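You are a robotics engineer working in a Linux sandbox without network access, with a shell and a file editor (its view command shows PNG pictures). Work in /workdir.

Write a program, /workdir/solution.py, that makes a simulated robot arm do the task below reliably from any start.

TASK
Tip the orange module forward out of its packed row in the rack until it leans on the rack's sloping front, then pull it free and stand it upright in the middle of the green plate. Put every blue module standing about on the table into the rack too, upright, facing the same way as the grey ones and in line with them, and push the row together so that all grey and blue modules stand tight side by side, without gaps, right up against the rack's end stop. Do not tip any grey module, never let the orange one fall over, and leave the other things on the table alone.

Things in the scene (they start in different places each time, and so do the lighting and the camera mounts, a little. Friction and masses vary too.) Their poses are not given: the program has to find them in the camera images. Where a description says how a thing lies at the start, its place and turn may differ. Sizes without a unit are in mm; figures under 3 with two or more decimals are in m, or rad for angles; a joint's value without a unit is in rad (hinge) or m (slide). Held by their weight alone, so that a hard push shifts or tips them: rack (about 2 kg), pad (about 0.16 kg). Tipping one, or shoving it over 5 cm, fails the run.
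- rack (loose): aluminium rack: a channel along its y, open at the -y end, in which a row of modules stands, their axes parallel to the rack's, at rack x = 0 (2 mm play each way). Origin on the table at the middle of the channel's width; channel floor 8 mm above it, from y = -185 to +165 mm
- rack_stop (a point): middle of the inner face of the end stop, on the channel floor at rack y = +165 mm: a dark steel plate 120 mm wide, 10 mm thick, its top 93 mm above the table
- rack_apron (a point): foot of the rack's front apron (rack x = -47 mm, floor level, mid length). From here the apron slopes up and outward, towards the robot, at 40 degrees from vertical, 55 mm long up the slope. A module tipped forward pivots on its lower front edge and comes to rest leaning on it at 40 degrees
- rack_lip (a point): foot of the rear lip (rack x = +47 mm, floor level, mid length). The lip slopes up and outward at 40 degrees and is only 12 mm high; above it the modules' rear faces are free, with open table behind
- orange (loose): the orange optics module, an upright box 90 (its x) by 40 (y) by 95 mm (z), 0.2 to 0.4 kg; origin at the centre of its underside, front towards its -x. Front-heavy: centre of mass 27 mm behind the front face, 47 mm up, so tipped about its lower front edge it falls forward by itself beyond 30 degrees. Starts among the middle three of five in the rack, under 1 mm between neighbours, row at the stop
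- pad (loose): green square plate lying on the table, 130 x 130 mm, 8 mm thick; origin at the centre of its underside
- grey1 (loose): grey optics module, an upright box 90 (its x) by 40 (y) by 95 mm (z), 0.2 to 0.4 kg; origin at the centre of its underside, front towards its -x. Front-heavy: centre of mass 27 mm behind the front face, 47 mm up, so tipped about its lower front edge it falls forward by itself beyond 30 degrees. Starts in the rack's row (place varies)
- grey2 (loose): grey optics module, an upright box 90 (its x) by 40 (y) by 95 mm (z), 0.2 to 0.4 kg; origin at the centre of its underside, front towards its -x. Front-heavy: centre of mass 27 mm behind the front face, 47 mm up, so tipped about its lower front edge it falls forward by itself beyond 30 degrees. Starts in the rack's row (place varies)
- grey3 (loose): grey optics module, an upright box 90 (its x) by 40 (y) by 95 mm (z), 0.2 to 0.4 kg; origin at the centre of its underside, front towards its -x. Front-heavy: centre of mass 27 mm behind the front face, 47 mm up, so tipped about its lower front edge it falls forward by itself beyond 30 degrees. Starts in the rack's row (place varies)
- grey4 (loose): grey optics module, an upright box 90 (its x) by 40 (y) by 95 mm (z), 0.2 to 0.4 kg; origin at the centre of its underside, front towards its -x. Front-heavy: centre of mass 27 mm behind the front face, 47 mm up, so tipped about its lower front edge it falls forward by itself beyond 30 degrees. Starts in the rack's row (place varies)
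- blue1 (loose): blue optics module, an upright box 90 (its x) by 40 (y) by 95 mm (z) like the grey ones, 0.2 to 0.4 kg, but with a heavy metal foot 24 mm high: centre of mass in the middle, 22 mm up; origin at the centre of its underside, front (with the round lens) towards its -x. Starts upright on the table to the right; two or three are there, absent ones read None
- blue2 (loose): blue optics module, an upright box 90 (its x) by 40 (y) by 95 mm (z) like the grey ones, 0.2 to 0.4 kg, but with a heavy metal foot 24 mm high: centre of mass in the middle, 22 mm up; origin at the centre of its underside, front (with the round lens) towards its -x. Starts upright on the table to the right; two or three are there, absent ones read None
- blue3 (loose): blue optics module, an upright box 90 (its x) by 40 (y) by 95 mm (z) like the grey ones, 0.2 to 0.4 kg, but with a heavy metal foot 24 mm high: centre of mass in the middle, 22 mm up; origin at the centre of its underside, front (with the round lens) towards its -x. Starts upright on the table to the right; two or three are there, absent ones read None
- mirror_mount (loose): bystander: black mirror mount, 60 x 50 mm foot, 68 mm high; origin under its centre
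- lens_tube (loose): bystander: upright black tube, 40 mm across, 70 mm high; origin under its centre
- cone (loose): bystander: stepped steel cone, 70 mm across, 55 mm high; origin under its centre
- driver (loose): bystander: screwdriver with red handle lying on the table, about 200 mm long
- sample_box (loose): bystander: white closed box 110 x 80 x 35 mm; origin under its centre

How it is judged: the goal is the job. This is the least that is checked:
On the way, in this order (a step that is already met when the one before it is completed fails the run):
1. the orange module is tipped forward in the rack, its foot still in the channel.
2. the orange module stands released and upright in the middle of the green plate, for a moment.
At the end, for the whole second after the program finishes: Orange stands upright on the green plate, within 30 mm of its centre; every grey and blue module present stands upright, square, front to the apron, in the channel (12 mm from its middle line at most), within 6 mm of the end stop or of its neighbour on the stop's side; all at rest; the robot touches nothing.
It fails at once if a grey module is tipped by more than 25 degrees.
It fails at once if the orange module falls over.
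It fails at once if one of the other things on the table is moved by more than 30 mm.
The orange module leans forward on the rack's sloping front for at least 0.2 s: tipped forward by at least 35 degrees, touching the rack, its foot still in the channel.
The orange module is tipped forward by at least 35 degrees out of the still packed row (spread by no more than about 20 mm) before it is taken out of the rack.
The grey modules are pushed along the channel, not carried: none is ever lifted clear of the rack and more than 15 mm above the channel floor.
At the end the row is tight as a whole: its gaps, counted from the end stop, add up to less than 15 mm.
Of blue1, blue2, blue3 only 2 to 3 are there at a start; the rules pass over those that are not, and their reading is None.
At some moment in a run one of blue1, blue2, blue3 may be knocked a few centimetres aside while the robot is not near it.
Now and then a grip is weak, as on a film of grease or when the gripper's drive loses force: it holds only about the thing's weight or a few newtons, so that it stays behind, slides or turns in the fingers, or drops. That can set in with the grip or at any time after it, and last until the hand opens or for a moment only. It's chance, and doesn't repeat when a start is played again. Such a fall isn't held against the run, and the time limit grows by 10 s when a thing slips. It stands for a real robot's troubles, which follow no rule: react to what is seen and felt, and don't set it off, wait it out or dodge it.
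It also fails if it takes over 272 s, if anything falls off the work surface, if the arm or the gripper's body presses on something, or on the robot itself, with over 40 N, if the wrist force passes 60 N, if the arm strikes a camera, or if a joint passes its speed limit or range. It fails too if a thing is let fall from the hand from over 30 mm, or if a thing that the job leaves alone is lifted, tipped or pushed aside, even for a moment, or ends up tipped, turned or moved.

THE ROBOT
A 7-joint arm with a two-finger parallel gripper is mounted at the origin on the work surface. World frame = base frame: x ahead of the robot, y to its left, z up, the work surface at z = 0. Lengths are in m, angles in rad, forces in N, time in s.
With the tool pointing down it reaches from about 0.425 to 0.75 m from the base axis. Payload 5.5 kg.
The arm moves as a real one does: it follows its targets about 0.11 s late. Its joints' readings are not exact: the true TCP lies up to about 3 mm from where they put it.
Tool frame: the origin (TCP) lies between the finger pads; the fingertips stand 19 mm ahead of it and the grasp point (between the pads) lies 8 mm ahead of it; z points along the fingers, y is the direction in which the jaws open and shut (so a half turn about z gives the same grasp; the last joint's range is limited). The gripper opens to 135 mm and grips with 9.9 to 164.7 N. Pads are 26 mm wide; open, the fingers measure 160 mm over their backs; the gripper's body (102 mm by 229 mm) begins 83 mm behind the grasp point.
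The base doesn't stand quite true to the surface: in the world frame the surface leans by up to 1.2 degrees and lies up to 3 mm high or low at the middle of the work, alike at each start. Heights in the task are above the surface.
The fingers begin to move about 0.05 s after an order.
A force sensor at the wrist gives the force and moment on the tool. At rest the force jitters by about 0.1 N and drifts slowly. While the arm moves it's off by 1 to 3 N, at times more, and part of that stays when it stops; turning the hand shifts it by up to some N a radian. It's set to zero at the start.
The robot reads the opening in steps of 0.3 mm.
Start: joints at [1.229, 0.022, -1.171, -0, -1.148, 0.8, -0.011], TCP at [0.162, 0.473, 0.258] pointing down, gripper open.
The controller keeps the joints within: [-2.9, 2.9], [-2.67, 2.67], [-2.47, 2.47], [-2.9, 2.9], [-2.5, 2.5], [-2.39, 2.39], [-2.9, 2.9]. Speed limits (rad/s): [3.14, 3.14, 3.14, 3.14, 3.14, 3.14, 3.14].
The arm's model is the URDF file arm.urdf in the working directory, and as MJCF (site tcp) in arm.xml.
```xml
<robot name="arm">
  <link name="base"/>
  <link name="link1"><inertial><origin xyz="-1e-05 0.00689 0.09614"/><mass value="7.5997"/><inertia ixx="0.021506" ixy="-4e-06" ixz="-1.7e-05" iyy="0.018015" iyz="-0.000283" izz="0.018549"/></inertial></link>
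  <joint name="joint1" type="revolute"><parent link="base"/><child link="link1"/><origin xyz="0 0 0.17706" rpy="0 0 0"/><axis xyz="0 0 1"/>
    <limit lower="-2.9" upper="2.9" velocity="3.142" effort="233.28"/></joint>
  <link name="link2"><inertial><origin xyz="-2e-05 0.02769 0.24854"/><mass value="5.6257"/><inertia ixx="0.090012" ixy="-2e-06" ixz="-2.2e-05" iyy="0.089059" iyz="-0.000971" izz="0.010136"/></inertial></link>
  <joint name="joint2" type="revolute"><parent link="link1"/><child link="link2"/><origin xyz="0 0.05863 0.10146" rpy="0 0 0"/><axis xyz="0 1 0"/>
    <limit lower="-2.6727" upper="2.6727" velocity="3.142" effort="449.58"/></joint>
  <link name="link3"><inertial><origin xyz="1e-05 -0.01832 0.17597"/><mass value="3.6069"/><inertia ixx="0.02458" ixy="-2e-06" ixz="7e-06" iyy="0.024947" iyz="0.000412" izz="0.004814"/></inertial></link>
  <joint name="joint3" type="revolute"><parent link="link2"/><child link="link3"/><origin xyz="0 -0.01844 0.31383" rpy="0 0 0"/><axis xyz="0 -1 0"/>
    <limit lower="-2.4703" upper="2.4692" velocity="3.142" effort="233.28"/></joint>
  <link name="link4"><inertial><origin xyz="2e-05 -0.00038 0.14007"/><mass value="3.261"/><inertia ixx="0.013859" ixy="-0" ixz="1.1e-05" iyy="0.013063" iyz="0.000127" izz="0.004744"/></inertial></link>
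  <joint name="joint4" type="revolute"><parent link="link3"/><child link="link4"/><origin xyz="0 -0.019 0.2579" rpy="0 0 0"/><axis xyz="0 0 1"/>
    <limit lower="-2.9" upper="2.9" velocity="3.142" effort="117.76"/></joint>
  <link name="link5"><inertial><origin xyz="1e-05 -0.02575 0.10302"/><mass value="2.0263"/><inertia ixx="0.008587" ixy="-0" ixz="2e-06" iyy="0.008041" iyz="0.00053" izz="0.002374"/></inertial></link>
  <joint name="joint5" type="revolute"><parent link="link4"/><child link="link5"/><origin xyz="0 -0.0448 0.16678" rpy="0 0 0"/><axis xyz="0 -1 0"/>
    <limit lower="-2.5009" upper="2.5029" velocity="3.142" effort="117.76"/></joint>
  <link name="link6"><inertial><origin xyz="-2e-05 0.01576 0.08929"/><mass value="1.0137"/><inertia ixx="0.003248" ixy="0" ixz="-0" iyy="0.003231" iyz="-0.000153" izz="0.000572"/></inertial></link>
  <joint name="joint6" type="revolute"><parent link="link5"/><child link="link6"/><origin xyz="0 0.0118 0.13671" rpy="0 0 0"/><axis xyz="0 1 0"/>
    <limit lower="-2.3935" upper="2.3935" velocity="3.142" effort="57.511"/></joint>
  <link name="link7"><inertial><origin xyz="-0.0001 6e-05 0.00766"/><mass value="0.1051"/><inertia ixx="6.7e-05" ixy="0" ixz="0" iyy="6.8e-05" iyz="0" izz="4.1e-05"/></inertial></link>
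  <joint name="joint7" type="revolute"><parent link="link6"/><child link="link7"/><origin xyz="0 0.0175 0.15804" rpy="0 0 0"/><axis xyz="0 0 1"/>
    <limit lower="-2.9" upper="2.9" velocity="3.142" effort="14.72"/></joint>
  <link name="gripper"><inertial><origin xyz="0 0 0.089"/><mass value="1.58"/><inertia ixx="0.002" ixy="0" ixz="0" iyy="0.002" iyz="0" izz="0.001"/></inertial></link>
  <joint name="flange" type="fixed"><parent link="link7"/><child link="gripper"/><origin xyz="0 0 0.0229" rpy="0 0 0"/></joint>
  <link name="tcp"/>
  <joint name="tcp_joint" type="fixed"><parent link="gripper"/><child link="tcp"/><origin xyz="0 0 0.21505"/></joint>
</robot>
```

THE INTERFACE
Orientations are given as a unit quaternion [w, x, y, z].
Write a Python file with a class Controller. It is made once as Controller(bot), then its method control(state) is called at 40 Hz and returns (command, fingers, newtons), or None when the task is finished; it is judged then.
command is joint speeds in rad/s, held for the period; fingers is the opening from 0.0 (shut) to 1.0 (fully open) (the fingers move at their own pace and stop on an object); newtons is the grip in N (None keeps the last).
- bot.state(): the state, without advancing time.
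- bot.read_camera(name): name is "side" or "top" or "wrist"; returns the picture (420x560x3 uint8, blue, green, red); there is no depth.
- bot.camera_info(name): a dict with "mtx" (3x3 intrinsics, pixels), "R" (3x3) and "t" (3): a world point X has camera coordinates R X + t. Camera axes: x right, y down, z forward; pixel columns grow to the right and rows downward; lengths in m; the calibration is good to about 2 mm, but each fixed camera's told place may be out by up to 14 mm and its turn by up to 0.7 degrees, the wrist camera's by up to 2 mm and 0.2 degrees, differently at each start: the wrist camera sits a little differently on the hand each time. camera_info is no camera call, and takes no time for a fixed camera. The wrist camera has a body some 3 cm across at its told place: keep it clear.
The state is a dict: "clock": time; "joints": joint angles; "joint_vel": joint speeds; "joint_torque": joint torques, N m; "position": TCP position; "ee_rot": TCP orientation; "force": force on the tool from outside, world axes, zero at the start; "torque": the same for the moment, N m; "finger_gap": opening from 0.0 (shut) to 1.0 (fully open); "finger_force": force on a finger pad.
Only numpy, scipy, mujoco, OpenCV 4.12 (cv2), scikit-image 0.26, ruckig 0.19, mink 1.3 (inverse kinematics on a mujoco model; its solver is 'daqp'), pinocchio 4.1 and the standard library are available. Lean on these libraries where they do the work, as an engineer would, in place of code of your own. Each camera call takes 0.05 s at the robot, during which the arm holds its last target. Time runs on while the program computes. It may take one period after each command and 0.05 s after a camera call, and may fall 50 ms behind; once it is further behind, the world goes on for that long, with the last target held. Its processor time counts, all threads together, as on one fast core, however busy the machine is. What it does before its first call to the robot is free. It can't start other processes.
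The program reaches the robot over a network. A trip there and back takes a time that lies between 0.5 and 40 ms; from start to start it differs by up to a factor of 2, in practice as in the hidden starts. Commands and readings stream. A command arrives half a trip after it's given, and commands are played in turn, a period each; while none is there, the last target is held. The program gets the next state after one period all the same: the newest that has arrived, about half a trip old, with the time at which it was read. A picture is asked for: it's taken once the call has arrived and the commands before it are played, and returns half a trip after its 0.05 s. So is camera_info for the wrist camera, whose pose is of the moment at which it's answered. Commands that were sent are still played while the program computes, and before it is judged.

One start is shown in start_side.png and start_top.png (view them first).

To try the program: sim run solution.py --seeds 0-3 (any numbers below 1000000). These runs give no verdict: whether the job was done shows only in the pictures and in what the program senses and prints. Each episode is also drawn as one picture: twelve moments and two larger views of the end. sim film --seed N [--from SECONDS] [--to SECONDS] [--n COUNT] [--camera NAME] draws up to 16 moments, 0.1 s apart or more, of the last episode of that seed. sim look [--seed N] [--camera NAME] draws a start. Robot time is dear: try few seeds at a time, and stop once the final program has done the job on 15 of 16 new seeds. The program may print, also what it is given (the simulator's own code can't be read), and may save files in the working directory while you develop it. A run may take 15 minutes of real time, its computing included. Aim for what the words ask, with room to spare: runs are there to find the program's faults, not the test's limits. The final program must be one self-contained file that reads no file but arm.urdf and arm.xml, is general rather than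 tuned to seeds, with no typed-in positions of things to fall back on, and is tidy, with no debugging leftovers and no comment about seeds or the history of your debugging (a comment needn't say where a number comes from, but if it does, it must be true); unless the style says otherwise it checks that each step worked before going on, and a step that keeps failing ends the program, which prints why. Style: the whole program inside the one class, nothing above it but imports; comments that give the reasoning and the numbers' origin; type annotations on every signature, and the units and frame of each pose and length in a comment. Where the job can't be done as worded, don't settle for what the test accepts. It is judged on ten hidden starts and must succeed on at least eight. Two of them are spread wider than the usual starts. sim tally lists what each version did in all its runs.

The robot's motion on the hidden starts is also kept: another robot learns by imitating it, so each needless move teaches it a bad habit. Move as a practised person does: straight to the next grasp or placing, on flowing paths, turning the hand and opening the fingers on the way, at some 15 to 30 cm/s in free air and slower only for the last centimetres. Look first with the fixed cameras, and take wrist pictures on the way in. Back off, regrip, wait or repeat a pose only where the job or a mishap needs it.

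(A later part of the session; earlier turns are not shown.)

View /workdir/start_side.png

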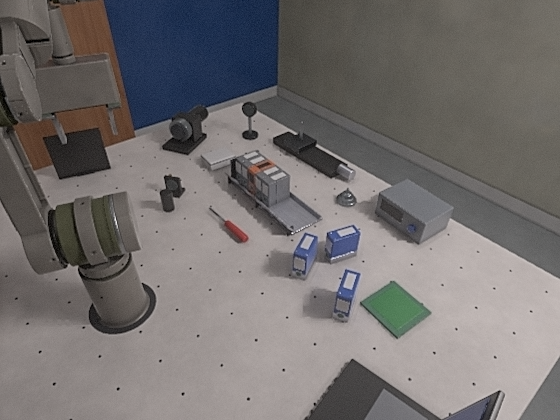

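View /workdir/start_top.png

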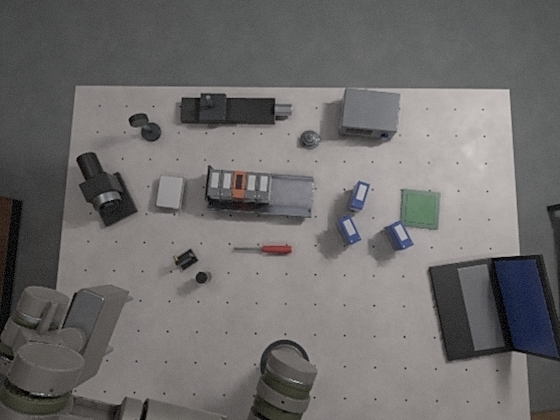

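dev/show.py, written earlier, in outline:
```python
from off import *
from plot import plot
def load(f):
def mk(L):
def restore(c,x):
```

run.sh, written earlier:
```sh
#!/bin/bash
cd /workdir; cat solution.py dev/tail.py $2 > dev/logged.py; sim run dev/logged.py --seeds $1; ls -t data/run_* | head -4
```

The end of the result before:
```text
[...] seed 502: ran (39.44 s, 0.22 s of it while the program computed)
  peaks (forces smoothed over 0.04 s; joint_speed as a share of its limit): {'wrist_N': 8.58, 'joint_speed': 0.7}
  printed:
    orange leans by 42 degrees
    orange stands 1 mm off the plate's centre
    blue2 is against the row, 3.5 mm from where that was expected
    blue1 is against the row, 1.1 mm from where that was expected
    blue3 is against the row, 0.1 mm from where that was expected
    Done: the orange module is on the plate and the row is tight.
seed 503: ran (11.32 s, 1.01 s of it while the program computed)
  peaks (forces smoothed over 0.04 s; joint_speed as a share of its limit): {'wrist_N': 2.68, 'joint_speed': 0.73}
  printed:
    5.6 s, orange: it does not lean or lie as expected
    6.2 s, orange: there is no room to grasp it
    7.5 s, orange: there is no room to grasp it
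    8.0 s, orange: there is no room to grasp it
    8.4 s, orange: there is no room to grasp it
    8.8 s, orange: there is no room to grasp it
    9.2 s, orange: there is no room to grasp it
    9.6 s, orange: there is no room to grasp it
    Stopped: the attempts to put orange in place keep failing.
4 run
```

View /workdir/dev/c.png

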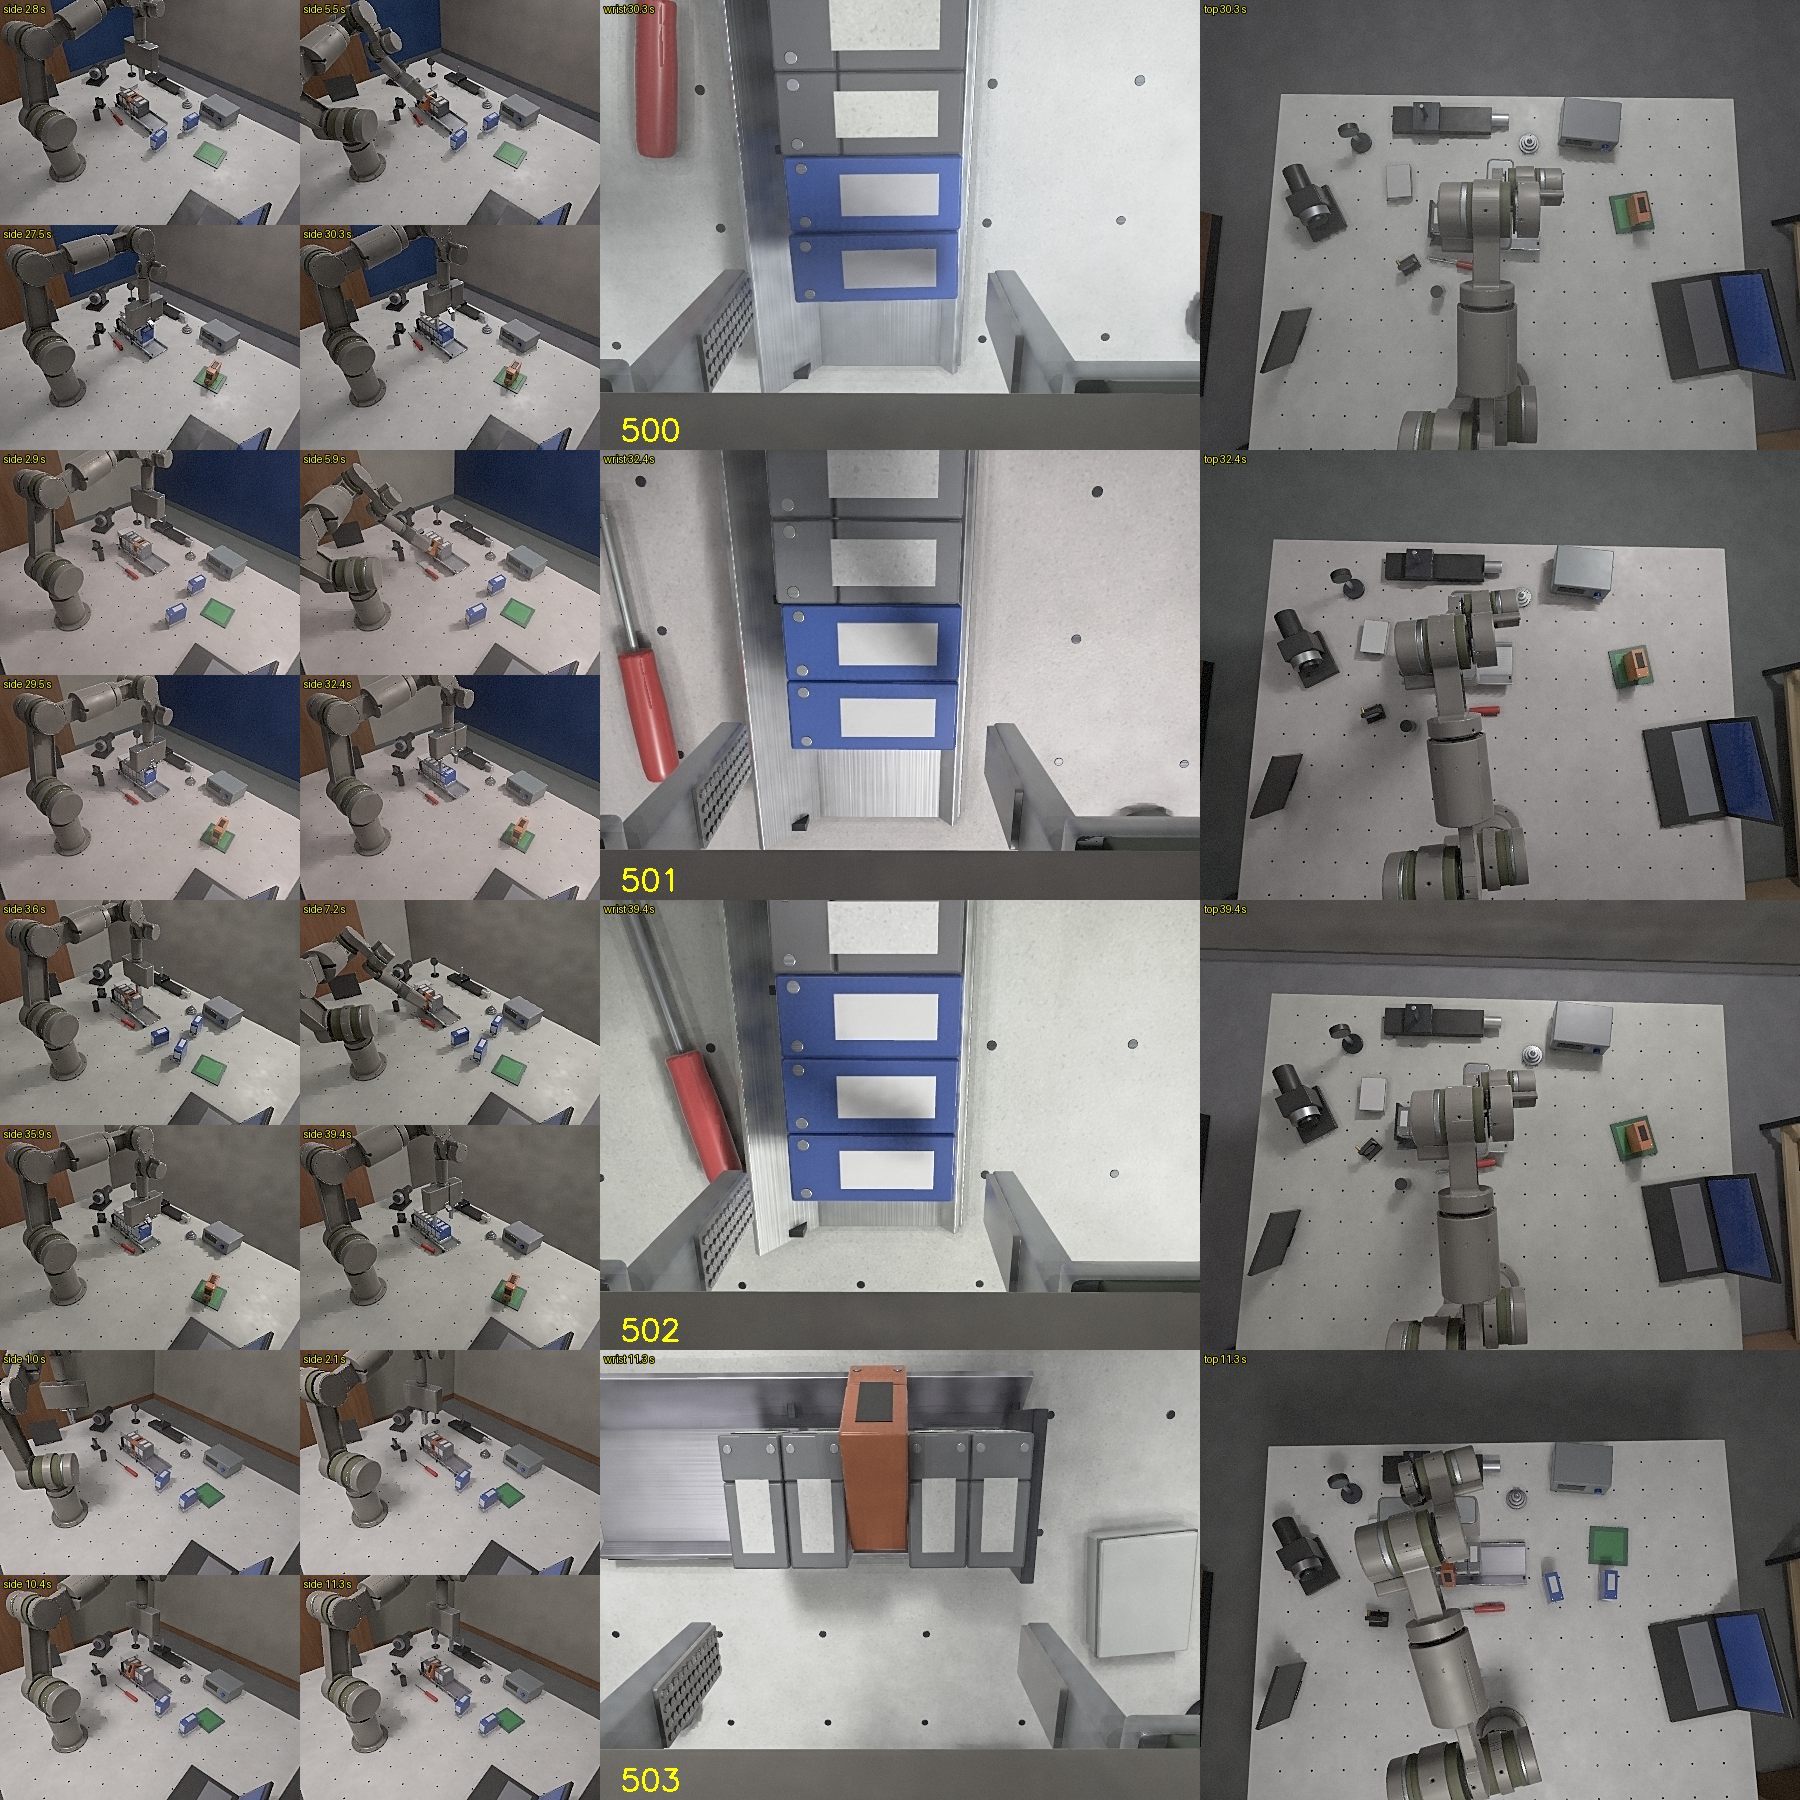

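```bash
cd /workdir && dev/run.sh 503 | grep -v '^data' | tail -14; python dev/show.py -1 | tail -30
```

View /workdir/dev/b.png

```text
seed 503: ran (11.17 s, 0.85 s of it while the program computed)
  peaks (forces smoothed over 0.04 s; joint_speed as a share of its limit): {'wrist_N': 2.68, 'joint_speed': 0.73}
  printed:
    5.6 s, orange: it does not lean or lie as expected
    6.1 s, orange: there is no room to grasp it
    7.5 s, orange: there is no room to grasp it
    8.0 s, orange: there is no room to grasp it
    8.4 s, orange: there is no room to grasp it
    8.8 s, orange: there is no room to grasp it
    9.2 s, orange: there is no room to grasp it
    9.5 s, orange: there is no room to grasp it
    Stopped: the attempts to put orange in place keep failing.
seed 503 drawn, picture: /workdir/pics/film_36_503.png
1 run
0.01 _fetch/_tip/_travel [161.2 475.4 251.5  71.1  -0.6] [-0.1  0.1  0.1] cpu 305
2.38 _fetch/_tip/_swoop/_go [600.6 166.7 220.7   1.5  -0. ] [ 0.7 -0.9 -0.8] cpu 87
3.19 _fetch/_tip/_go [624.6 161.2 107.   -0.4   0. ] [-0.4  0.2 -0.8] cpu 0
3.37 _fetch/_tip [620.2 161.3  99.8  -0.4   0. ] [ 0.3 -0.3 -1.9] cpu 3
4.54 _fetch/_tip/_go [547.7 161.8 147.9  -0.4  17.7] [ 1.2 -0.7  0.7] cpu 0
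4.89 _fetch/_enter_slanted/_go [523.7 161.9 168.4  -0.4  19.5] [ 0.8  1.9 -0.3] cpu 13
5.62 _back_off/_withdraw/_go [447.8 162.5 129.8  -0.4  39.9] [-0.6  0.2 -1.9] cpu 18
6.14 _fetch/_search/_travel [417.4 162.7 165.5  -0.4  40. ] [ 0.6 -0.  -0.6] cpu 11
7.47 _fetch/_search/_travel [598.6 161.  240.   -0.4   0. ] [ 1.6  0.2 -1.6] cpu 422
7.97 _fetch/_search/_travel [601.8 163.7 240.   -0.4   0. ] [ 0.8 -0.3  0.4] cpu 507
8.41 _fetch/_search/_travel [600.5 163.7 240.   -0.4   0. ] [ 0.2 -0.4 -0.8] cpu 586
8.77 _fetch/_search/_travel [600.5 163.5 240.   -0.4   0. ] [0.  0.1 0.2] cpu 479
9.18 _fetch/_search/_travel [601.8 163.3 240.   -0.4   0. ] [ 0.4 -0.2 -0.4] cpu 410
9.47 _rest [601.8 163.3 240.   -0.4   0. ] [-0.1 -0.3 -0.1] cpu 383
9.85  [601.8 163.3 240.   -0.4   0. ] [ 0.3 -0.2  0.3] cpu 0
```

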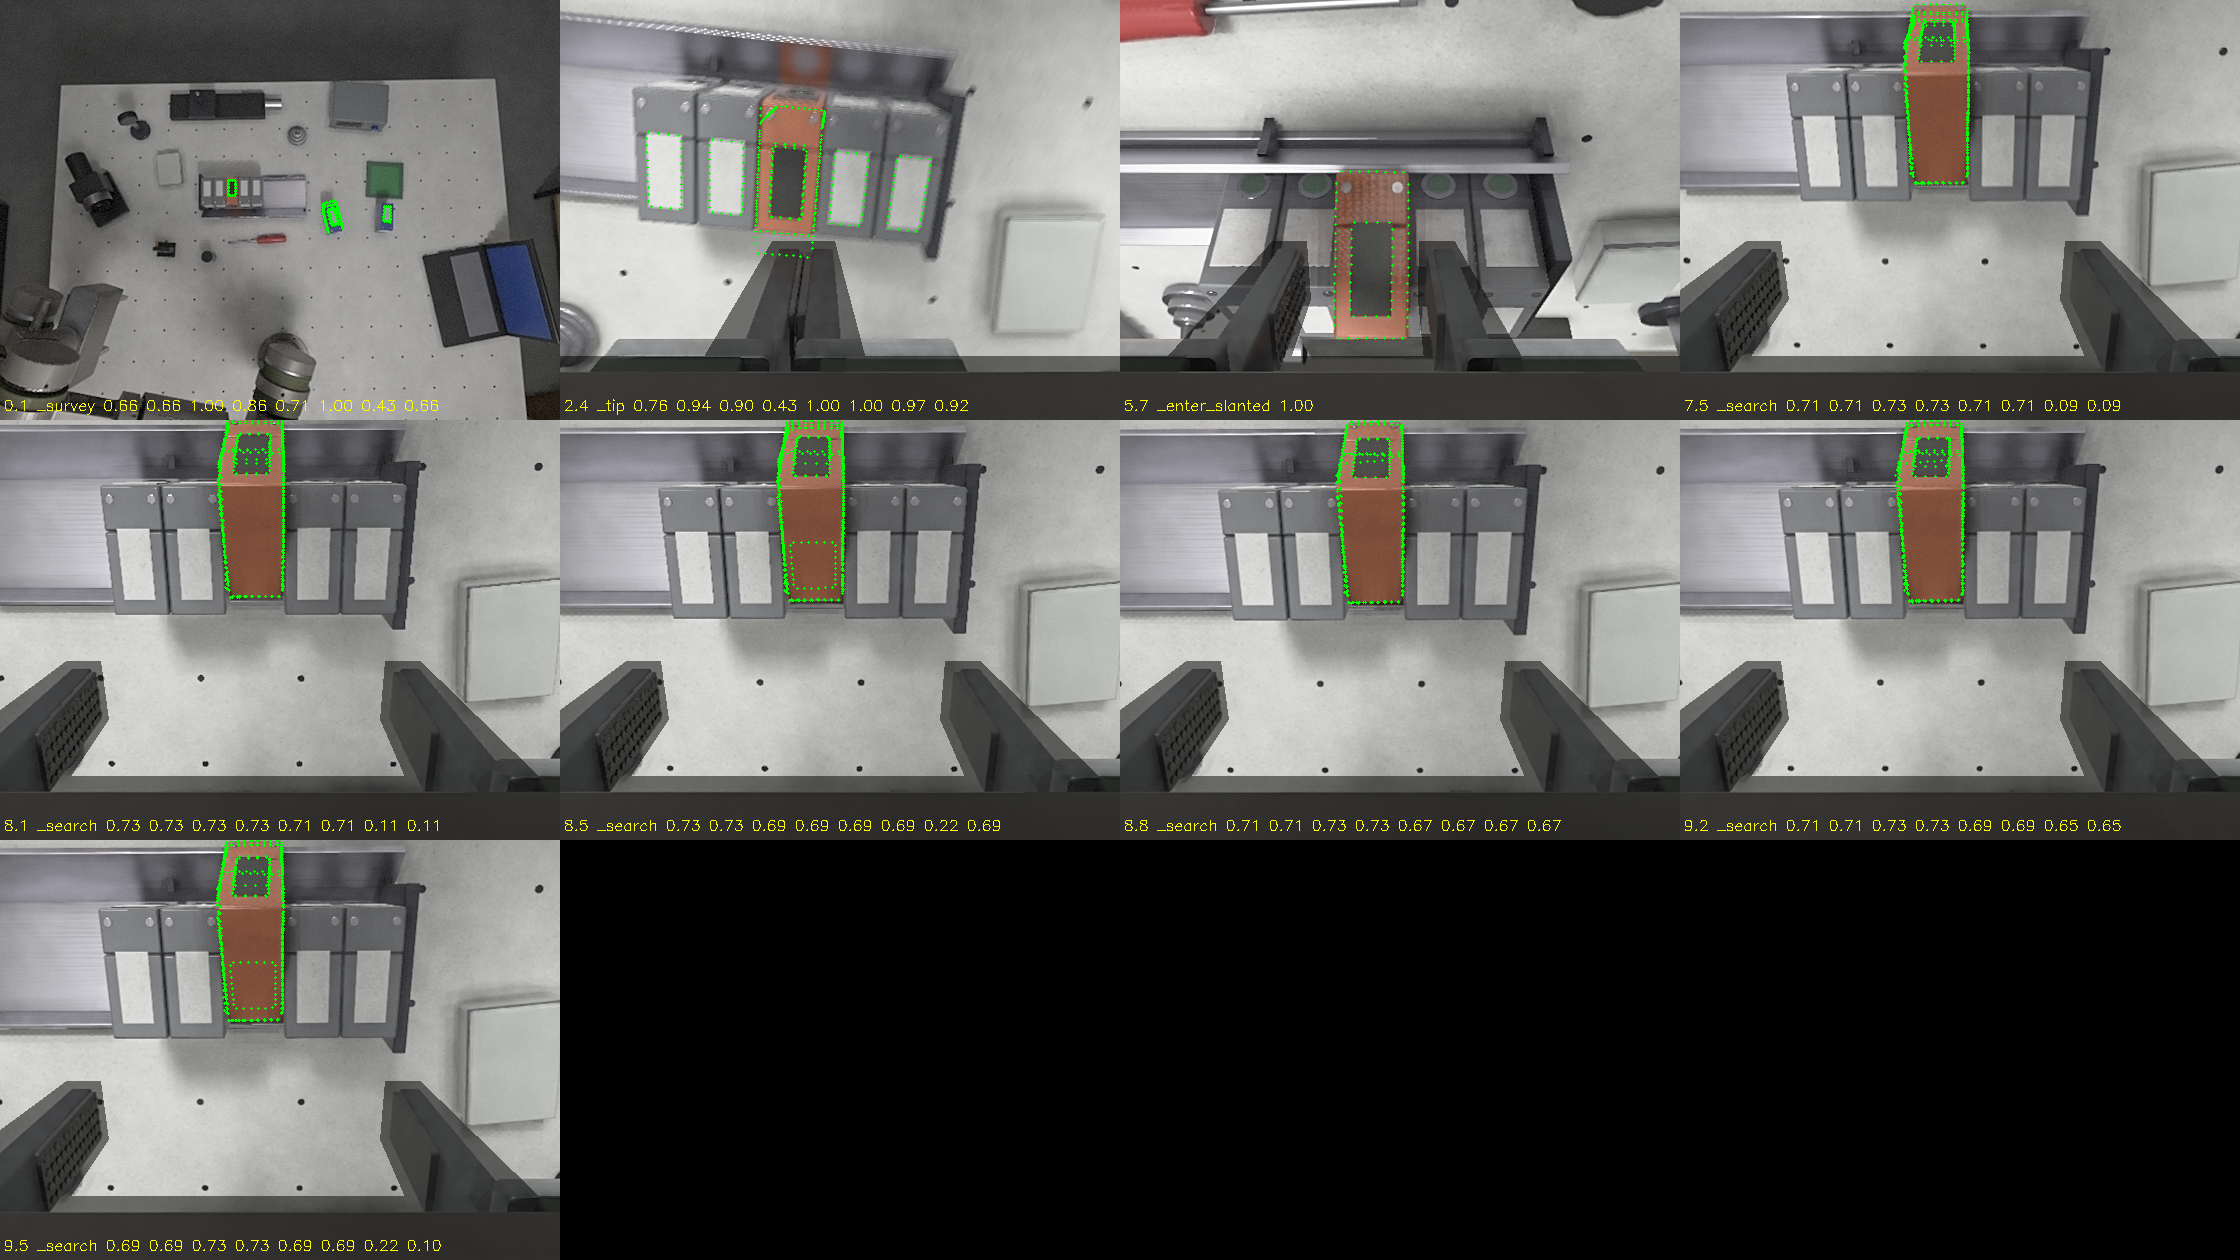

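```bash
cd /workdir && cat > dev/t19.py <<'E'
from show import *
L=load(files()[-1]);c=mk(L)
cur=None
for x in L:
    if x[0]=='pic':
        w=x[6];print(round(x[3]['clock'],3),round(x[4]['clock'],3),x[5],'row',None if w['row'] is None else desc(w['row']),round(w['end'],4),'orange',desc(w['modules']['orange']) if w['modules'] else None, (x[4]['position']-x[3]['position'])*1e3)
        if x[5]=='_search':
            v=restore(c,x);p=c._recognise(v,'orange');print('   rec',desc(p),c._in_row(p),c._in_slot(p),[desc(q) for q in c._labelled(v,c._slot(-.08),.16)])
        k=0
    if x[0]=='fit' and k<9 and w['row'] is None and w['modules']: print('    ',x[1],desc(x[3][0]),round(x[3][1],2));k+=1
    if x[0]=='fit' and x[2]=='free' and k==0: print('    ',x[1],desc(x[3][0]),round(x[3][1],2));k+=1
for n,f in enumerate(files()):
    L=load(f);c=mk(L)
    P=[x for x in L if x[0]=='pic']
    x=[x for x in P if x[5]=='_tip'][0];y=[x for x in P if x[5]=='_enter_slanted'][0]
    dt=x[4]['clock']-x[3]['clock']
    v=restore(c,y);e=c.modules['orange'];s,m=c._fit(v,'orange',e,'free',20)
    a,b=c._hand(c._tool(x[3])),c._hand(c._tool(x[4]))
    print(n,'dt',round(dt,3),'move',((b-a)*[1e3,1e3,1e3,57.3,57.3]).round(1),'row z',round(c.row[2,3]*1e3,1),'seen-exp',(desc(s)-desc(e)),m, 'grasp pt',((c._place(s,[0,0,.069])-c._place(e,[0,0,.069]))*1e3).round(1))
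E
python dev/t19.py
```

```text
0.008 0.083 _survey row None 0.0 orange None [-0.0071 -0.0022 -0.0129]
2.375 2.442 _tip row None 0.0 orange [544.7 159.7   7.7  -0.1   0. ] [11.875  -8.2999 -1.0364]
     orange [572.3 162.4  12.7 179.7   0. ] 0.76
     orange [556.7 162.4  11.2  -0.3   0. ] 0.94
     black [560.9 161.7   1.4  -0.7   0. ] 0.9
     white [556.7  47.4  -2.4  -0.6   0. ] 0.43
     white [557.   82.   10.9  -0.5   0. ] 1.0
     white [558.2 121.9   9.2   0.3   0. ] 1.0
     white [559.3 202.8   9.2   0.3   0. ] 0.97
     white [557.9 242.6  13.4  -1.2   0. ] 0.92
     white [561.3 283.1   1.2   0.1   0. ] 0.43
5.617 5.692 _enter_slanted row [559.2 242.6   8.8  -0.4   0. ] -0.1606 orange [548.1 161.8  37.7  -0.4  40. ] [-3.2491 -0.559  -2.2588]
     orange [568.6 161.2  45.5  -1.4  59.7] 1.0
7.467 7.533 _search row [559.2 242.6   8.8  -0.4   0. ] -0.1606 orange [568.6 161.2  45.5  -1.4  59.7] [3.3676 0.4418 3.1429]
   rec [571.9 163.9  47.4  -0.6  60.7] [ 0.0132 -0.0786  0.0386] True [array([557.7,  81.9,   7.5,  -0.2,   0. ]), array([557.7, 122.7,   8. ,  -0.2,   0. ]), array([557.6, 244.5,  10.1,  -0.1,   0. ]), array([557.6, 204.4,   9.4,   0.3,   0. ])]
     orange [571.9 163.9  47.4  -0.6  60.7] 1.0
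7.975 8.05 _search row [559.2 242.6   8.8  -0.4   0. ] -0.1606 orange [571.9 163.9  47.4  -0.6  60.7] [ 0.4806  0.3337 -0.6474]
   rec [570.5 163.9  47.9  -0.7  59.9] [ 0.0118 -0.0786  0.0391] True [array([557.4,  81.5,   6.3,  -0.3,   0. ]), array([557.6, 122.4,   6.6,  -0.1,   0. ]), array([557.2, 244.4,   9.9,  -0.1,   0. ]), array([557.1, 204.2,   9.6,   0.4,   0. ])]
     orange [570.5 163.9  47.9  -0.7  59.9] 0.99
8.408 8.475 _search row [559.2 242.6   8.8  -0.4   0. ] -0.1606 orange [570.5 163.9  47.9  -0.7  59.9] [-0.5106 -0.0904 -0.829 ]
   rec [570.5 163.7  47.3  -0.4  60. ] [ 0.0118 -0.0787  0.0385] True [array([557.3,  81.7,   6.9,  -0.2,   0. ]), array([557.4, 122.5,   6.7,  -0.3,   0. ]), array([557.2, 244.4,   9.4,  -0. ,   0. ]), array([557.1, 204.2,   9.2,   0.5,   0. ])]
     orange [571.7 163.6  45.9  -0.3  61. ] 0.96
8.767 8.842 _search row [559.2 242.6   8.8  -0.4   0. ] -0.1606 orange [570.5 163.7  47.3  -0.4  60. ] [0.0128 0.0184 0.0167]
   rec [571.8 163.6  47.2  -0.2  60.9] [ 0.0132 -0.0789  0.0384] True [array([557.3,  81.5,   6.5,  -0.1,   0. ]), array([557.2, 122.6,   7.6,  -0.2,   0. ]), array([557.2, 244.4,   9.9,  -0. ,   0. ]), array([557.3, 204.2,   9.2,   0.4,   0. ])]
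     orange [571.5 163.5  47.3  -0.3  60.7] 1.0
9.183 9.25 _search row [559.2 242.6   8.8  -0.4   0. ] -0.1606 orange [571.8 163.6  47.2  -0.2  60.9] [0.1884 0.0415 0.0489]
   rec [571.8 163.6  46.9  -0.3  60.9] [ 0.0131 -0.0789  0.0381] True [array([557.4,  81.5,   6.5,  -0.2,   0. ]), array([557.2, 122.6,   7.8,  -0.2,   0. ]), array([557.3, 244.4,   9.8,   0. ,   0. ]), array([557.4, 204.3,   8.8,   0.4,   0. ])]
     orange [571.8 163.6  46.9  -0.3  60.9] 1.0
9.467 9.542 _search row [559.2 242.6   8.8  -0.4   0. ] -0.1606 orange [571.8 163.6  46.9  -0.3  60.9] [0.084  0.0087 0.0588]
   rec [571.9 163.6  46.3  -0.3  61. ] [ 0.0133 -0.0788  0.0375] True [array([557.3,  81.7,   7. ,  -0.2,   0. ]), array([557.4, 122.5,   7. ,  -0.1,   0. ]), array([557.3, 204.3,   8.9,   0.4,   0. ]), array([557.4, 244.4,   9.6,  -0.1,   0. ])]
     orange [571.9 163.6  46.3  -0.3  61. ] 0.98
0 dt 0.075 move [14.3 -7.3 -1.  -1.8  0. ] row z 7.8 seen-exp [-2.2 -0.5  3.  -0.6  2.6] 0.8201465438267772 grasp pt [-4.5 -1.6  1. ]
1 dt 0.067 move [11.7 -7.9 -0.8 -1.5  0. ] row z 8.8 seen-exp [-3.1  1.  -0.6 -0.7  1.1] 0.7837606773910796 grasp pt [-3.9 -0.8 -1.4]
2 dt 0.067 move [12.3 -7.4 -0.9 -1.8  0. ] row z 6.7 seen-exp [-1.1 -2.1  2.9 -0.7  3.1] 0.8345808177536052 grasp pt [-3.9 -1.6  0.4]
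3 dt 0.067 move [10.9 -8.5 -0.8 -1.6  0. ] row z 9.3 seen-exp [-1.5 -1.1  1.9 -0.6  3.1] 0.833703196160203 grasp pt [-4.3 -1.5 -0.6]
4 dt 0.067 move [11.8 -8.5 -0.8 -1.6  0. ] row z 7.6 seen-exp [ 0.6 -0.9  3.  -0.4  3.7] 0.8340939024569004 grasp pt [-2.7 -1.9 -0. ]
5 dt 0.067 move [11.2 -8.3 -0.8 -1.7  0. ] row z 7.2 seen-exp [-0.7 -1.1 -0.8 -0.3  1.8] 0.7847011033664407 grasp pt [-2.4 -1.6 -2.2]
6 dt 0.075 move [11.6 -9.8 -1.  -2.   0. ] row z 7.1 seen-exp [-3.5 -0.5 -0.3 -1.1  1.9] 0.8376798648442321 grasp pt [-5.3 -0.2 -1.8]
7 dt 0.067 move [12.8 -7.2 -1.  -2.   0. ] row z 7.2 seen-exp [-0.9 -2.   0.1 -0.7  2.1] 0.8365824219568865 grasp pt [-2.7 -3.  -1.5]
8 dt 0.058 move [ 9.4 -7.4 -0.8 -1.4  0. ] row z 8.3 seen-exp [-0.3 -0.9  0.3 -0.3  2.8] 0.8433125911325675 grasp pt [-2.6 -2.6 -2. ]
9 dt 0.067 move [11.9 -8.3 -0.9 -1.9  0. ] row z 8.8 seen-exp [20.5 -0.6  7.8 -1.  19.7] 1.0 grasp pt [  5.3  -0.1 -10.4]
```

```bash
cd /workdir && sim film --seed 503 --from 4.1 --to 5.6 --n 16 --camera wrist; cat > dev/t20.py <<'E'
from show import *
for n in (-1,-2,-5):
    L=load(files()[n]);c=mk(L)
    y=[x for x in L if x[0]=='pic' and x[5]=='_enter_slanted'][0];restore(c,y);e=c.modules['orange']
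    print('file',n)
    for x in L:
        if x[0]=='tick' and y[4]['clock']-1.7<x[1]['clock']<y[4]['clock']-.3:
            T=c._tool(x[1]);p=c._place(np.linalg.inv(e),c._place(T,[.013,0,.019]));q=c._place(np.linalg.inv(e),c._place(T,[-.013,0,.019]))
            if n==-1 or abs(p[0]-.045)<.004: print(round(x[1]['clock'],2),x[3][7:30].ljust(24),'edge gap %.1f h %.1f | other %.1f %.1f'%((p[0]-.045)*1e3,p[2]*1e3,(q[0]-.045)*1e3,q[2]*1e3),x[1]['force'].round(1),round(x[1]['finger_gap']*135,1))
E
python dev/t20.py
```

View /workdir/pics/part_3_503.png

```text
picture: /workdir/pics/part_3_503.png
file -1
4.02 _tip/_until/_tick        edge gap 21.5 h 24.7 | other 43.1 10.2 [ 1.5 -1.  -0.7] 0.6
4.04 _tip/_until/_tick        edge gap 21.2 h 26.5 | other 42.9 12.2 [ 0.4 -0.8 -1. ] 0.6
4.07 _tip/_until/_tick        edge gap 20.8 h 28.3 | other 42.7 14.2 [ 0.9 -0.9 -0.2] 0.6
4.09 _tip/_until/_tick        edge gap 20.4 h 30.1 | other 42.4 16.1 [ 1.8 -0.9  0.6] 0.6
4.12 _tip/_until/_tick        edge gap 20.0 h 31.9 | other 42.1 18.1 [ 1.2 -0.9 -0.3] 0.6
4.14 _tip/_until/_tick        edge gap 19.6 h 33.7 | other 41.7 20.1 [ 0.3 -0.2 -0.2] 0.6
4.17 _tip/_until/_tick        edge gap 19.1 h 35.5 | other 41.3 22.0 [ 0.2 -0.8 -0.3] 0.6
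4.19 _tip/_until/_tick        edge gap 18.6 h 37.3 | other 40.9 23.9 [ 1.2 -0.7 -0.2] 0.6
4.22 _tip/_until/_tick        edge gap 18.1 h 39.1 | other 40.5 25.9 [-0.1 -0.8 -0.7] 0.6
4.24 _tip/_until/_tick        edge gap 17.5 h 40.8 | other 40.0 27.8 [ 0.  -0.8  0.7] 0.6
4.27 _tip/_until/_tick        edge gap 17.0 h 42.6 | other 39.6 29.7 [-0.3  0.3 -0.5] 0.6
4.29 _tip/_until/_tick        edge gap 16.3 h 44.3 | other 39.0 31.6 [0.5 0.1 0. ] 0.6
4.32 _tip/_until/_tick        edge gap 15.7 h 46.1 | other 38.5 33.6 [-0.   0.8 -0.3] 0.6
4.34 _tip/_until/_tick        edge gap 15.0 h 47.8 | other 37.9 35.5 [-0.9  0.   0.2] 0.6
4.37 _tip/_until/_tick        edge gap 14.3 h 49.6 | other 37.3 37.4 [-0.2  1.1 -0.6] 0.6
4.39 _tip/_until/_tick        edge gap 13.6 h 51.3 | other 36.6 39.3 [ 0.7  0.6 -0.3] 0.6
4.42 _tip/_until/_tick        edge gap 12.9 h 53.0 | other 36.0 41.1 [0.5 0.9 0.8] 0.6
4.44 _tip/_until/_tick        edge gap 12.1 h 54.7 | other 35.3 43.0 [0.2 0.6 0.5] 0.6
4.47 _tip/_until/_tick        edge gap 11.3 h 56.4 | other 34.6 44.9 [1.1 0.4 1.4] 0.6
4.49 _tip/_until/_tick        edge gap 10.4 h 58.1 | other 33.8 46.7 [0.7 0.9 0.8] 0.6
4.52 _tip/_until/_tick        edge gap 9.6 h 59.7 | other 33.0 48.5 [1.  0.4 0.4] 0.6
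4.54 _tip/_go/_until/_tick    edge gap 8.7 h 61.4 | other 32.2 50.4 [ 1.2 -0.7  0.7] 0.6
4.57 _tip/_go/_until/_tick    edge gap 7.7 h 63.0 | other 31.4 52.2 [-0.2 -0.2  0. ] 0.6
4.59 _tip/_go/_until/_tick    edge gap 6.8 h 64.7 | other 30.5 54.0 [-0.5 -0.5  0.7] 0.6
4.62 _tip/_go/_until/_tick    edge gap 5.8 h 66.2 | other 29.6 55.7 [-0.7 -0.5  0.4] 0.6
4.64 _tip/_go/_until/_tick    edge gap 4.9 h 67.7 | other 28.8 57.4 [-0.4  0.4 -0.2] 0.6
4.67 _tip/_go/_until/_tick    edge gap 4.1 h 69.2 | other 28.0 59.0 [-0.7 -0.5  0.2] 0.6
4.69 _tip/_go/_until/_tick    edge gap 3.4 h 70.5 | other 27.3 60.4 [ 0.4 -0.1  0. ] 0.6
4.72 _tip/_go/_until/_tick    edge gap 2.7 h 71.8 | other 26.7 61.8 [-0.9 -0.5  0.1] 0.6
4.74 _tip/_go/_until/_tick    edge gap 2.2 h 73.0 | other 26.2 63.1 [-0.3  0.2 -0.3] 0.6
4.77 _tip/_go/_until/_tick    edge gap 1.7 h 74.3 | other 25.8 64.4 [ 0.  -0.7  0. ] 0.6
4.79 _tip/_go/_until/_tick    edge gap 1.3 h 75.6 | other 25.4 65.9 [ 0.2 -0.1  0.3] 0.6
4.82 _tip/_go/_until/_tick    edge gap 1.0 h 77.2 | other 25.1 67.5 [ 0.6  0.2 -0.6] 0.6
4.84 _tip/_go/_until/_tick    edge gap 0.6 h 79.1 | other 24.8 69.4 [ 0.7  0.2 -0.7] 0.6
4.87 _tip/_go/_until/_tick    edge gap 0.4 h 81.3 | other 24.5 71.6 [ 1.3  1.4 -0.4] 0.6
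4.89 _enter_slanted/_go/_unt  edge gap 0.0 h 83.7 | other 24.2 74.1 [ 0.8  1.9 -0.3] 0.6
4.92 _enter_slanted/_go/_unt  edge gap -0.3 h 86.4 | other 23.9 76.9 [ 0.9  0.5 -0.3] 0.6
4.94 _enter_slanted/_go/_unt  edge gap -0.5 h 89.3 | other 23.7 79.8 [ 0.4 -0.1  0.3] 0.6
4.97 _enter_slanted/_go/_unt  edge gap -0.8 h 92.4 | other 23.4 82.9 [-0.2  0.  -0.1] 0.6
4.99 _enter_slanted/_go/_unt  edge gap -1.1 h 95.4 | other 23.2 86.0 [0.2 0.4 0.7] 2.7
5.02 _enter_slanted/_go/_unt  edge gap -1.3 h 98.5 | other 22.9 89.2 [-0.8  0.2 -0.3] 6.0
5.04 _enter_slanted/_go/_unt  edge gap -1.6 h 101.6 | other 22.7 92.3 [-1.  -0.3 -0.8] 10.0
5.07 _enter_slanted/_go/_unt  edge gap -1.8 h 104.5 | other 22.5 95.3 [ 0.8 -0.2  0.1] 14.5
5.09 _enter_slanted/_go/_unt  edge gap -2.2 h 107.1 | other 22.2 98.0 [ 0.5 -0.1  1. ] 19.0
5.12 _enter_slanted/_go/_unt  edge gap -2.8 h 109.4 | other 21.6 100.4 [ 0.8 -0.6  1. ] 23.8
5.14 _enter_slanted/_go/_unt  edge gap -3.8 h 111.2 | other 20.7 102.4 [ 1.9 -0.8  1.4] 29.0
5.17 _enter_slanted/_go/_unt  edge gap -5.2 h 112.7 | other 19.3 104.1 [1.4 0.3 1.8] 33.8
5.19 _enter_slanted/_go/_unt  edge gap -7.1 h 113.8 | other 17.5 105.4 [ 1.6 -1.1  2.7] 38.9
5.22 _enter_slanted/_go/_unt  edge gap -9.4 h 114.6 | other 15.2 106.4 [ 1.8 -0.6  2.6] 43.7
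5.24 _enter_slanted/_go/_unt  edge gap -12.3 h 115.1 | other 12.5 107.2 [ 1.2 -0.3  0.7] 48.6
5.27 _enter_slanted/_go/_unt  edge gap -15.5 h 115.4 | other 9.3 107.8 [ 1.3 -0.7  1.4] 51.6
5.29 _enter_slanted/_go/_unt  edge gap -19.3 h 115.5 | other 5.7 108.4 [ 0.2 -0.7  0.6] 53.4
5.32 _enter_slanted/_go/_unt  edge gap -23.4 h 115.6 | other 1.8 108.9 [ 0.4 -1.2  0.3] 54.6
5.34 _enter_slanted/_go/_unt  edge gap -27.8 h 115.7 | other -2.6 109.4 [ 1.  -1.   1.2] 55.2
5.37 _enter_slanted/_go/_unt  edge gap -32.5 h 115.7 | other -7.2 109.8 [ 1.8 -1.4  1.3] 55.5
file -2
4.58 _tip/_go/_until/_tick    edge gap 3.3 h 71.1 | other 27.3 61.0 [0.5 0.5 0.1] 0.6
4.61 _tip/_go/_until/_tick    edge gap 2.7 h 72.3 | other 26.7 62.4 [ 0.4  0.3 -0.5] 0.6
4.63 _tip/_go/_until/_tick    edge gap 2.1 h 73.5 | other 26.2 63.7 [0.3 0.8 0.1] 0.6
4.66 _tip/_go/_until/_tick    edge gap 1.8 h 74.8 | other 25.8 65.0 [ 0.2  0.6 -0.3] 0.6
4.68 _tip/_go/_until/_tick    edge gap 1.4 h 76.3 | other 25.5 66.5 [ 0.4  0.1 -0.4] 0.6
4.71 _tip/_go/_until/_tick    edge gap 1.1 h 77.9 | other 25.2 68.3 [ 0.6  0.4 -1. ] 0.6
4.73 _tip/_go/_until/_tick    edge gap 0.8 h 79.9 | other 25.0 70.3 [ 1.2 -0.  -0.9] 0.6
4.76 _tip/_go/_until/_tick    edge gap 0.6 h 82.2 | other 24.7 72.6 [ 1.8  0.6 -0.7] 0.6
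4.78 _enter_slanted/_go/_unt  edge gap 0.4 h 84.8 | other 24.6 75.3 [ 1.3  0.3 -0.8] 0.6
4.81 _enter_slanted/_go/_unt  edge gap 0.3 h 87.7 | other 24.5 78.2 [0.5 0.1 0.4] 0.6
4.83 _enter_slanted/_go/_unt  edge gap 0.3 h 90.8 | other 24.5 81.4 [ 0.6  1.5 -0.5] 0.6
4.86 _enter_slanted/_go/_unt  edge gap 0.3 h 94.1 | other 24.6 84.7 [0.1 1.5 0.3] 1.2
4.88 _enter_slanted/_go/_unt  edge gap 0.3 h 97.3 | other 24.6 88.0 [0.7 1.2 0.5] 3.6
4.91 _enter_slanted/_go/_unt  edge gap 0.3 h 100.5 | other 24.6 91.3 [0.  0.3 0.9] 7.2
4.93 _enter_slanted/_go/_unt  edge gap 0.1 h 103.5 | other 24.5 94.4 [0.6 0.7 0.6] 11.5
4.96 _enter_slanted/_go/_unt  edge gap -0.3 h 106.3 | other 24.1 97.2 [0.7 0.4 0.9] 16.0
4.98 _enter_slanted/_go/_unt  edge gap -0.8 h 108.8 | other 23.6 99.8 [0.1 0.7 1.7] 20.8
5.01 _enter_slanted/_go/_unt  edge gap -1.7 h 110.9 | other 22.7 102.0 [0.7 1.  1.5] 25.6
5.03 _enter_slanted/_go/_unt  edge gap -3.0 h 112.6 | other 21.5 103.9 [0.3 1.1 1.1] 30.5
file -5
4.83 _tip/_go/_until/_tick    edge gap 3.4 h 70.4 | other 27.4 60.2 [-1.1 -0.4 -1.2] 0.6
4.85 _tip/_go/_until/_tick    edge gap 2.7 h 71.6 | other 26.7 61.6 [-1.5 -0.9 -0.8] 0.6
4.88 _tip/_go/_until/_tick    edge gap 2.2 h 72.8 | other 26.2 62.9 [-1.5 -0.7 -0.8] 0.6
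4.9 _tip/_go/_until/_tick    edge gap 1.7 h 74.1 | other 25.8 64.3 [-0.6 -0.5 -0.5] 0.6
4.92 _tip/_go/_until/_tick    edge gap 1.4 h 75.5 | other 25.4 65.7 [-0.3 -0.3 -0.5] 0.6
4.95 _tip/_go/_until/_tick    edge gap 1.0 h 77.1 | other 25.1 67.4 [-0.2  0.3 -0.9] 0.6
4.97 _tip/_go/_until/_tick    edge gap 0.7 h 78.9 | other 24.8 69.3 [ 0.5  0.2 -0.6] 0.6
5.0 _tip/_go/_until/_tick    edge gap 0.4 h 81.1 | other 24.5 71.5 [ 0.2 -0.2 -1. ] 0.6
5.03 _enter_slanted/_go/_unt  edge gap 0.1 h 83.6 | other 24.3 74.0 [ 0.4 -1.  -1.7] 0.6
5.05 _enter_slanted/_go/_unt  edge gap -0.2 h 86.2 | other 24.0 76.7 [ 1.1 -0.9 -1.7] 0.6
5.08 _enter_slanted/_go/_unt  edge gap -0.5 h 89.1 | other 23.7 79.6 [ 0.9 -0.2 -2. ] 0.6
5.1 _enter_slanted/_go/_unt  edge gap -0.8 h 92.2 | other 23.5 82.7 [-0.2  0.4 -0.9] 0.6
5.12 _enter_slanted/_go/_unt  edge gap -1.0 h 95.3 | other 23.2 85.8 [-0.2  0.3 -0.1] 2.7
5.15 _enter_slanted/_go/_unt  edge gap -1.3 h 98.3 | other 23.0 89.0 [-0.1  0.1  0.4] 6.0
5.17 _enter_slanted/_go/_unt  edge gap -1.6 h 101.3 | other 22.7 92.0 [0.1 0.7 0.9] 10.0
5.2 _enter_slanted/_go/_unt  edge gap -1.9 h 104.2 | other 22.4 95.0 [ 0.  -0.7  1.1] 14.5
5.22 _enter_slanted/_go/_unt  edge gap -2.3 h 106.8 | other 22.0 97.7 [-0.5 -0.4  1.2] 19.0
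5.25 _enter_slanted/_go/_unt  edge gap -3.0 h 109.1 | other 21.4 100.1 [0.5 0.4 1.5] 23.8
5.28 _enter_slanted/_go/_unt  edge gap -4.0 h 110.9 | other 20.5 102.1 [ 1.1 -0.4  1.6] 29.0
```

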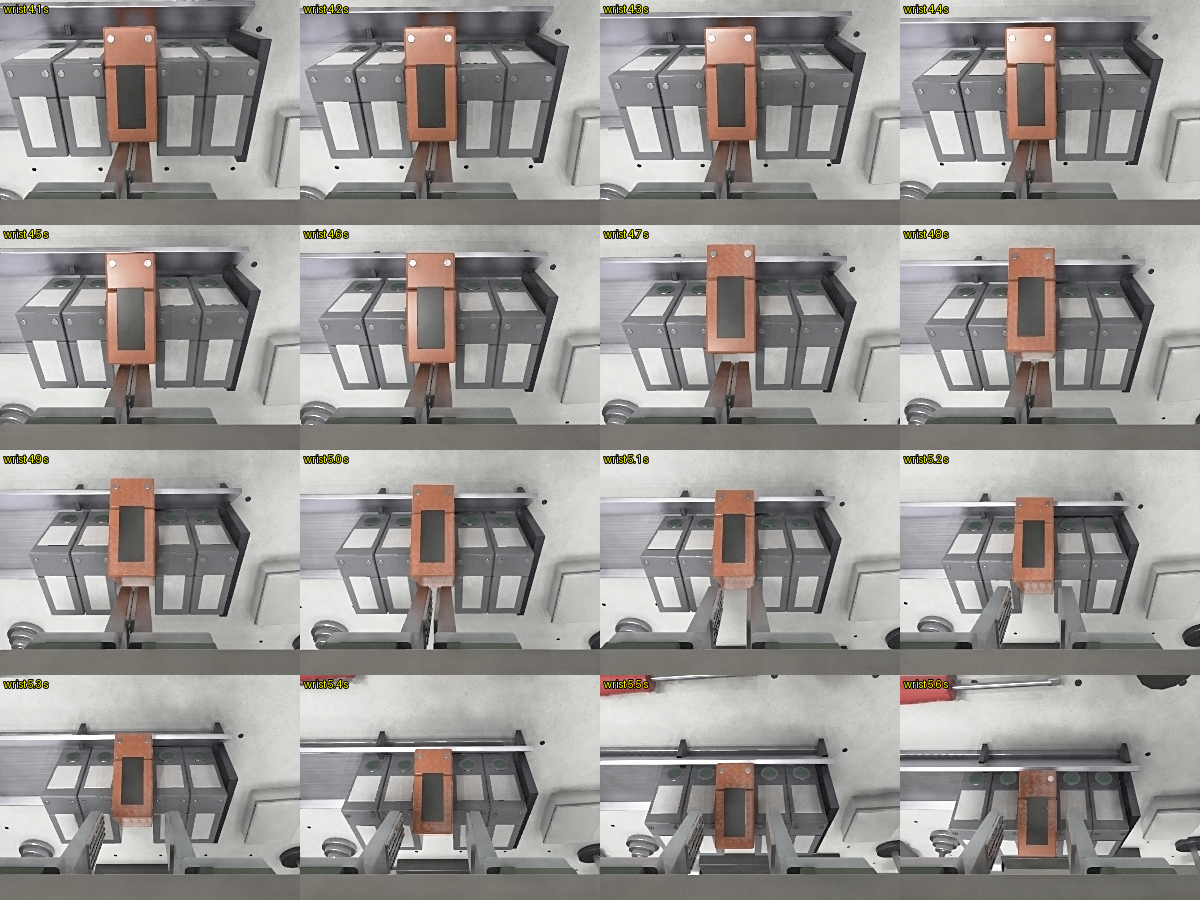

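```bash
cd /workdir && cat > dev/ladder.py <<'E'
import mujoco,numpy as np
def run(mu,w,start=30.3):
    a=np.radians(40);c=np.array([-.047,0,0])+.0275*np.array([-np.sin(a),0,np.cos(a)])-.002*np.array([np.cos(a),0,np.sin(a)])
    m=mujoco.MjModel.from_xml_string(f'''<mujoco><option timestep=".001" cone="elliptic" impratio="10"/><default><geom friction="{mu}" solref=".004 1"/></default><worldbody>
    <geom type="box" size=".2 .2 .01" pos="0 0 -.01"/><geom type="box" size=".002 .2 .0275" pos="{c[0]} 0 {c[2]}" euler="0 -40 0"/>
    <body><freejoint/><inertial pos=".027 0 .047" mass=".3" diaginertia="2.66e-4 4.28e-4 2.43e-4"/><geom type="box" size=".045 .02 .0475" pos=".045 0 .0475"/></body></worldbody></mujoco>''')
    d=mujoco.MjData(m);t=np.radians(start);d.qpos[:]=[-.0469,0,0,np.cos(t/2),0,-np.sin(t/2),0];d.qvel[4]=-w
    for _ in range(3500): mujoco.mj_step(m,d)
    return np.degrees(2*np.arctan2(-d.qpos[5],d.qpos[3]))
mus=[.12,.13,.14,.15,.16,.17,.18,.2,.22,.25,.3,.5]
print('mu   ',*[f'{m:5.2f}' for m in mus])
for w in (.1,.3,.7,1.2): print('w',w,*[f'{run(m,w):5.1f}' for m in mus])
E
python dev/ladder.py
```

```text
mu     0.12  0.13  0.14  0.15  0.16  0.17  0.18  0.20  0.22  0.25  0.30  0.50
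w 0.1  90.0  90.0  90.0  90.0  90.0  43.6  42.3  41.7  41.3  41.2  41.0  40.7
w 0.3  90.0  90.0  90.0  90.0  90.0  43.2  42.1  41.5  41.3  41.1  41.0  40.7
w 0.7  90.0  90.0  90.0  90.0  90.0  44.1  42.3  41.7  41.4  41.2  41.0  40.7
w 1.2  90.0  90.0  90.0  90.0  90.0  90.0  43.2  42.2  41.8  41.5  41.3  40.9
```

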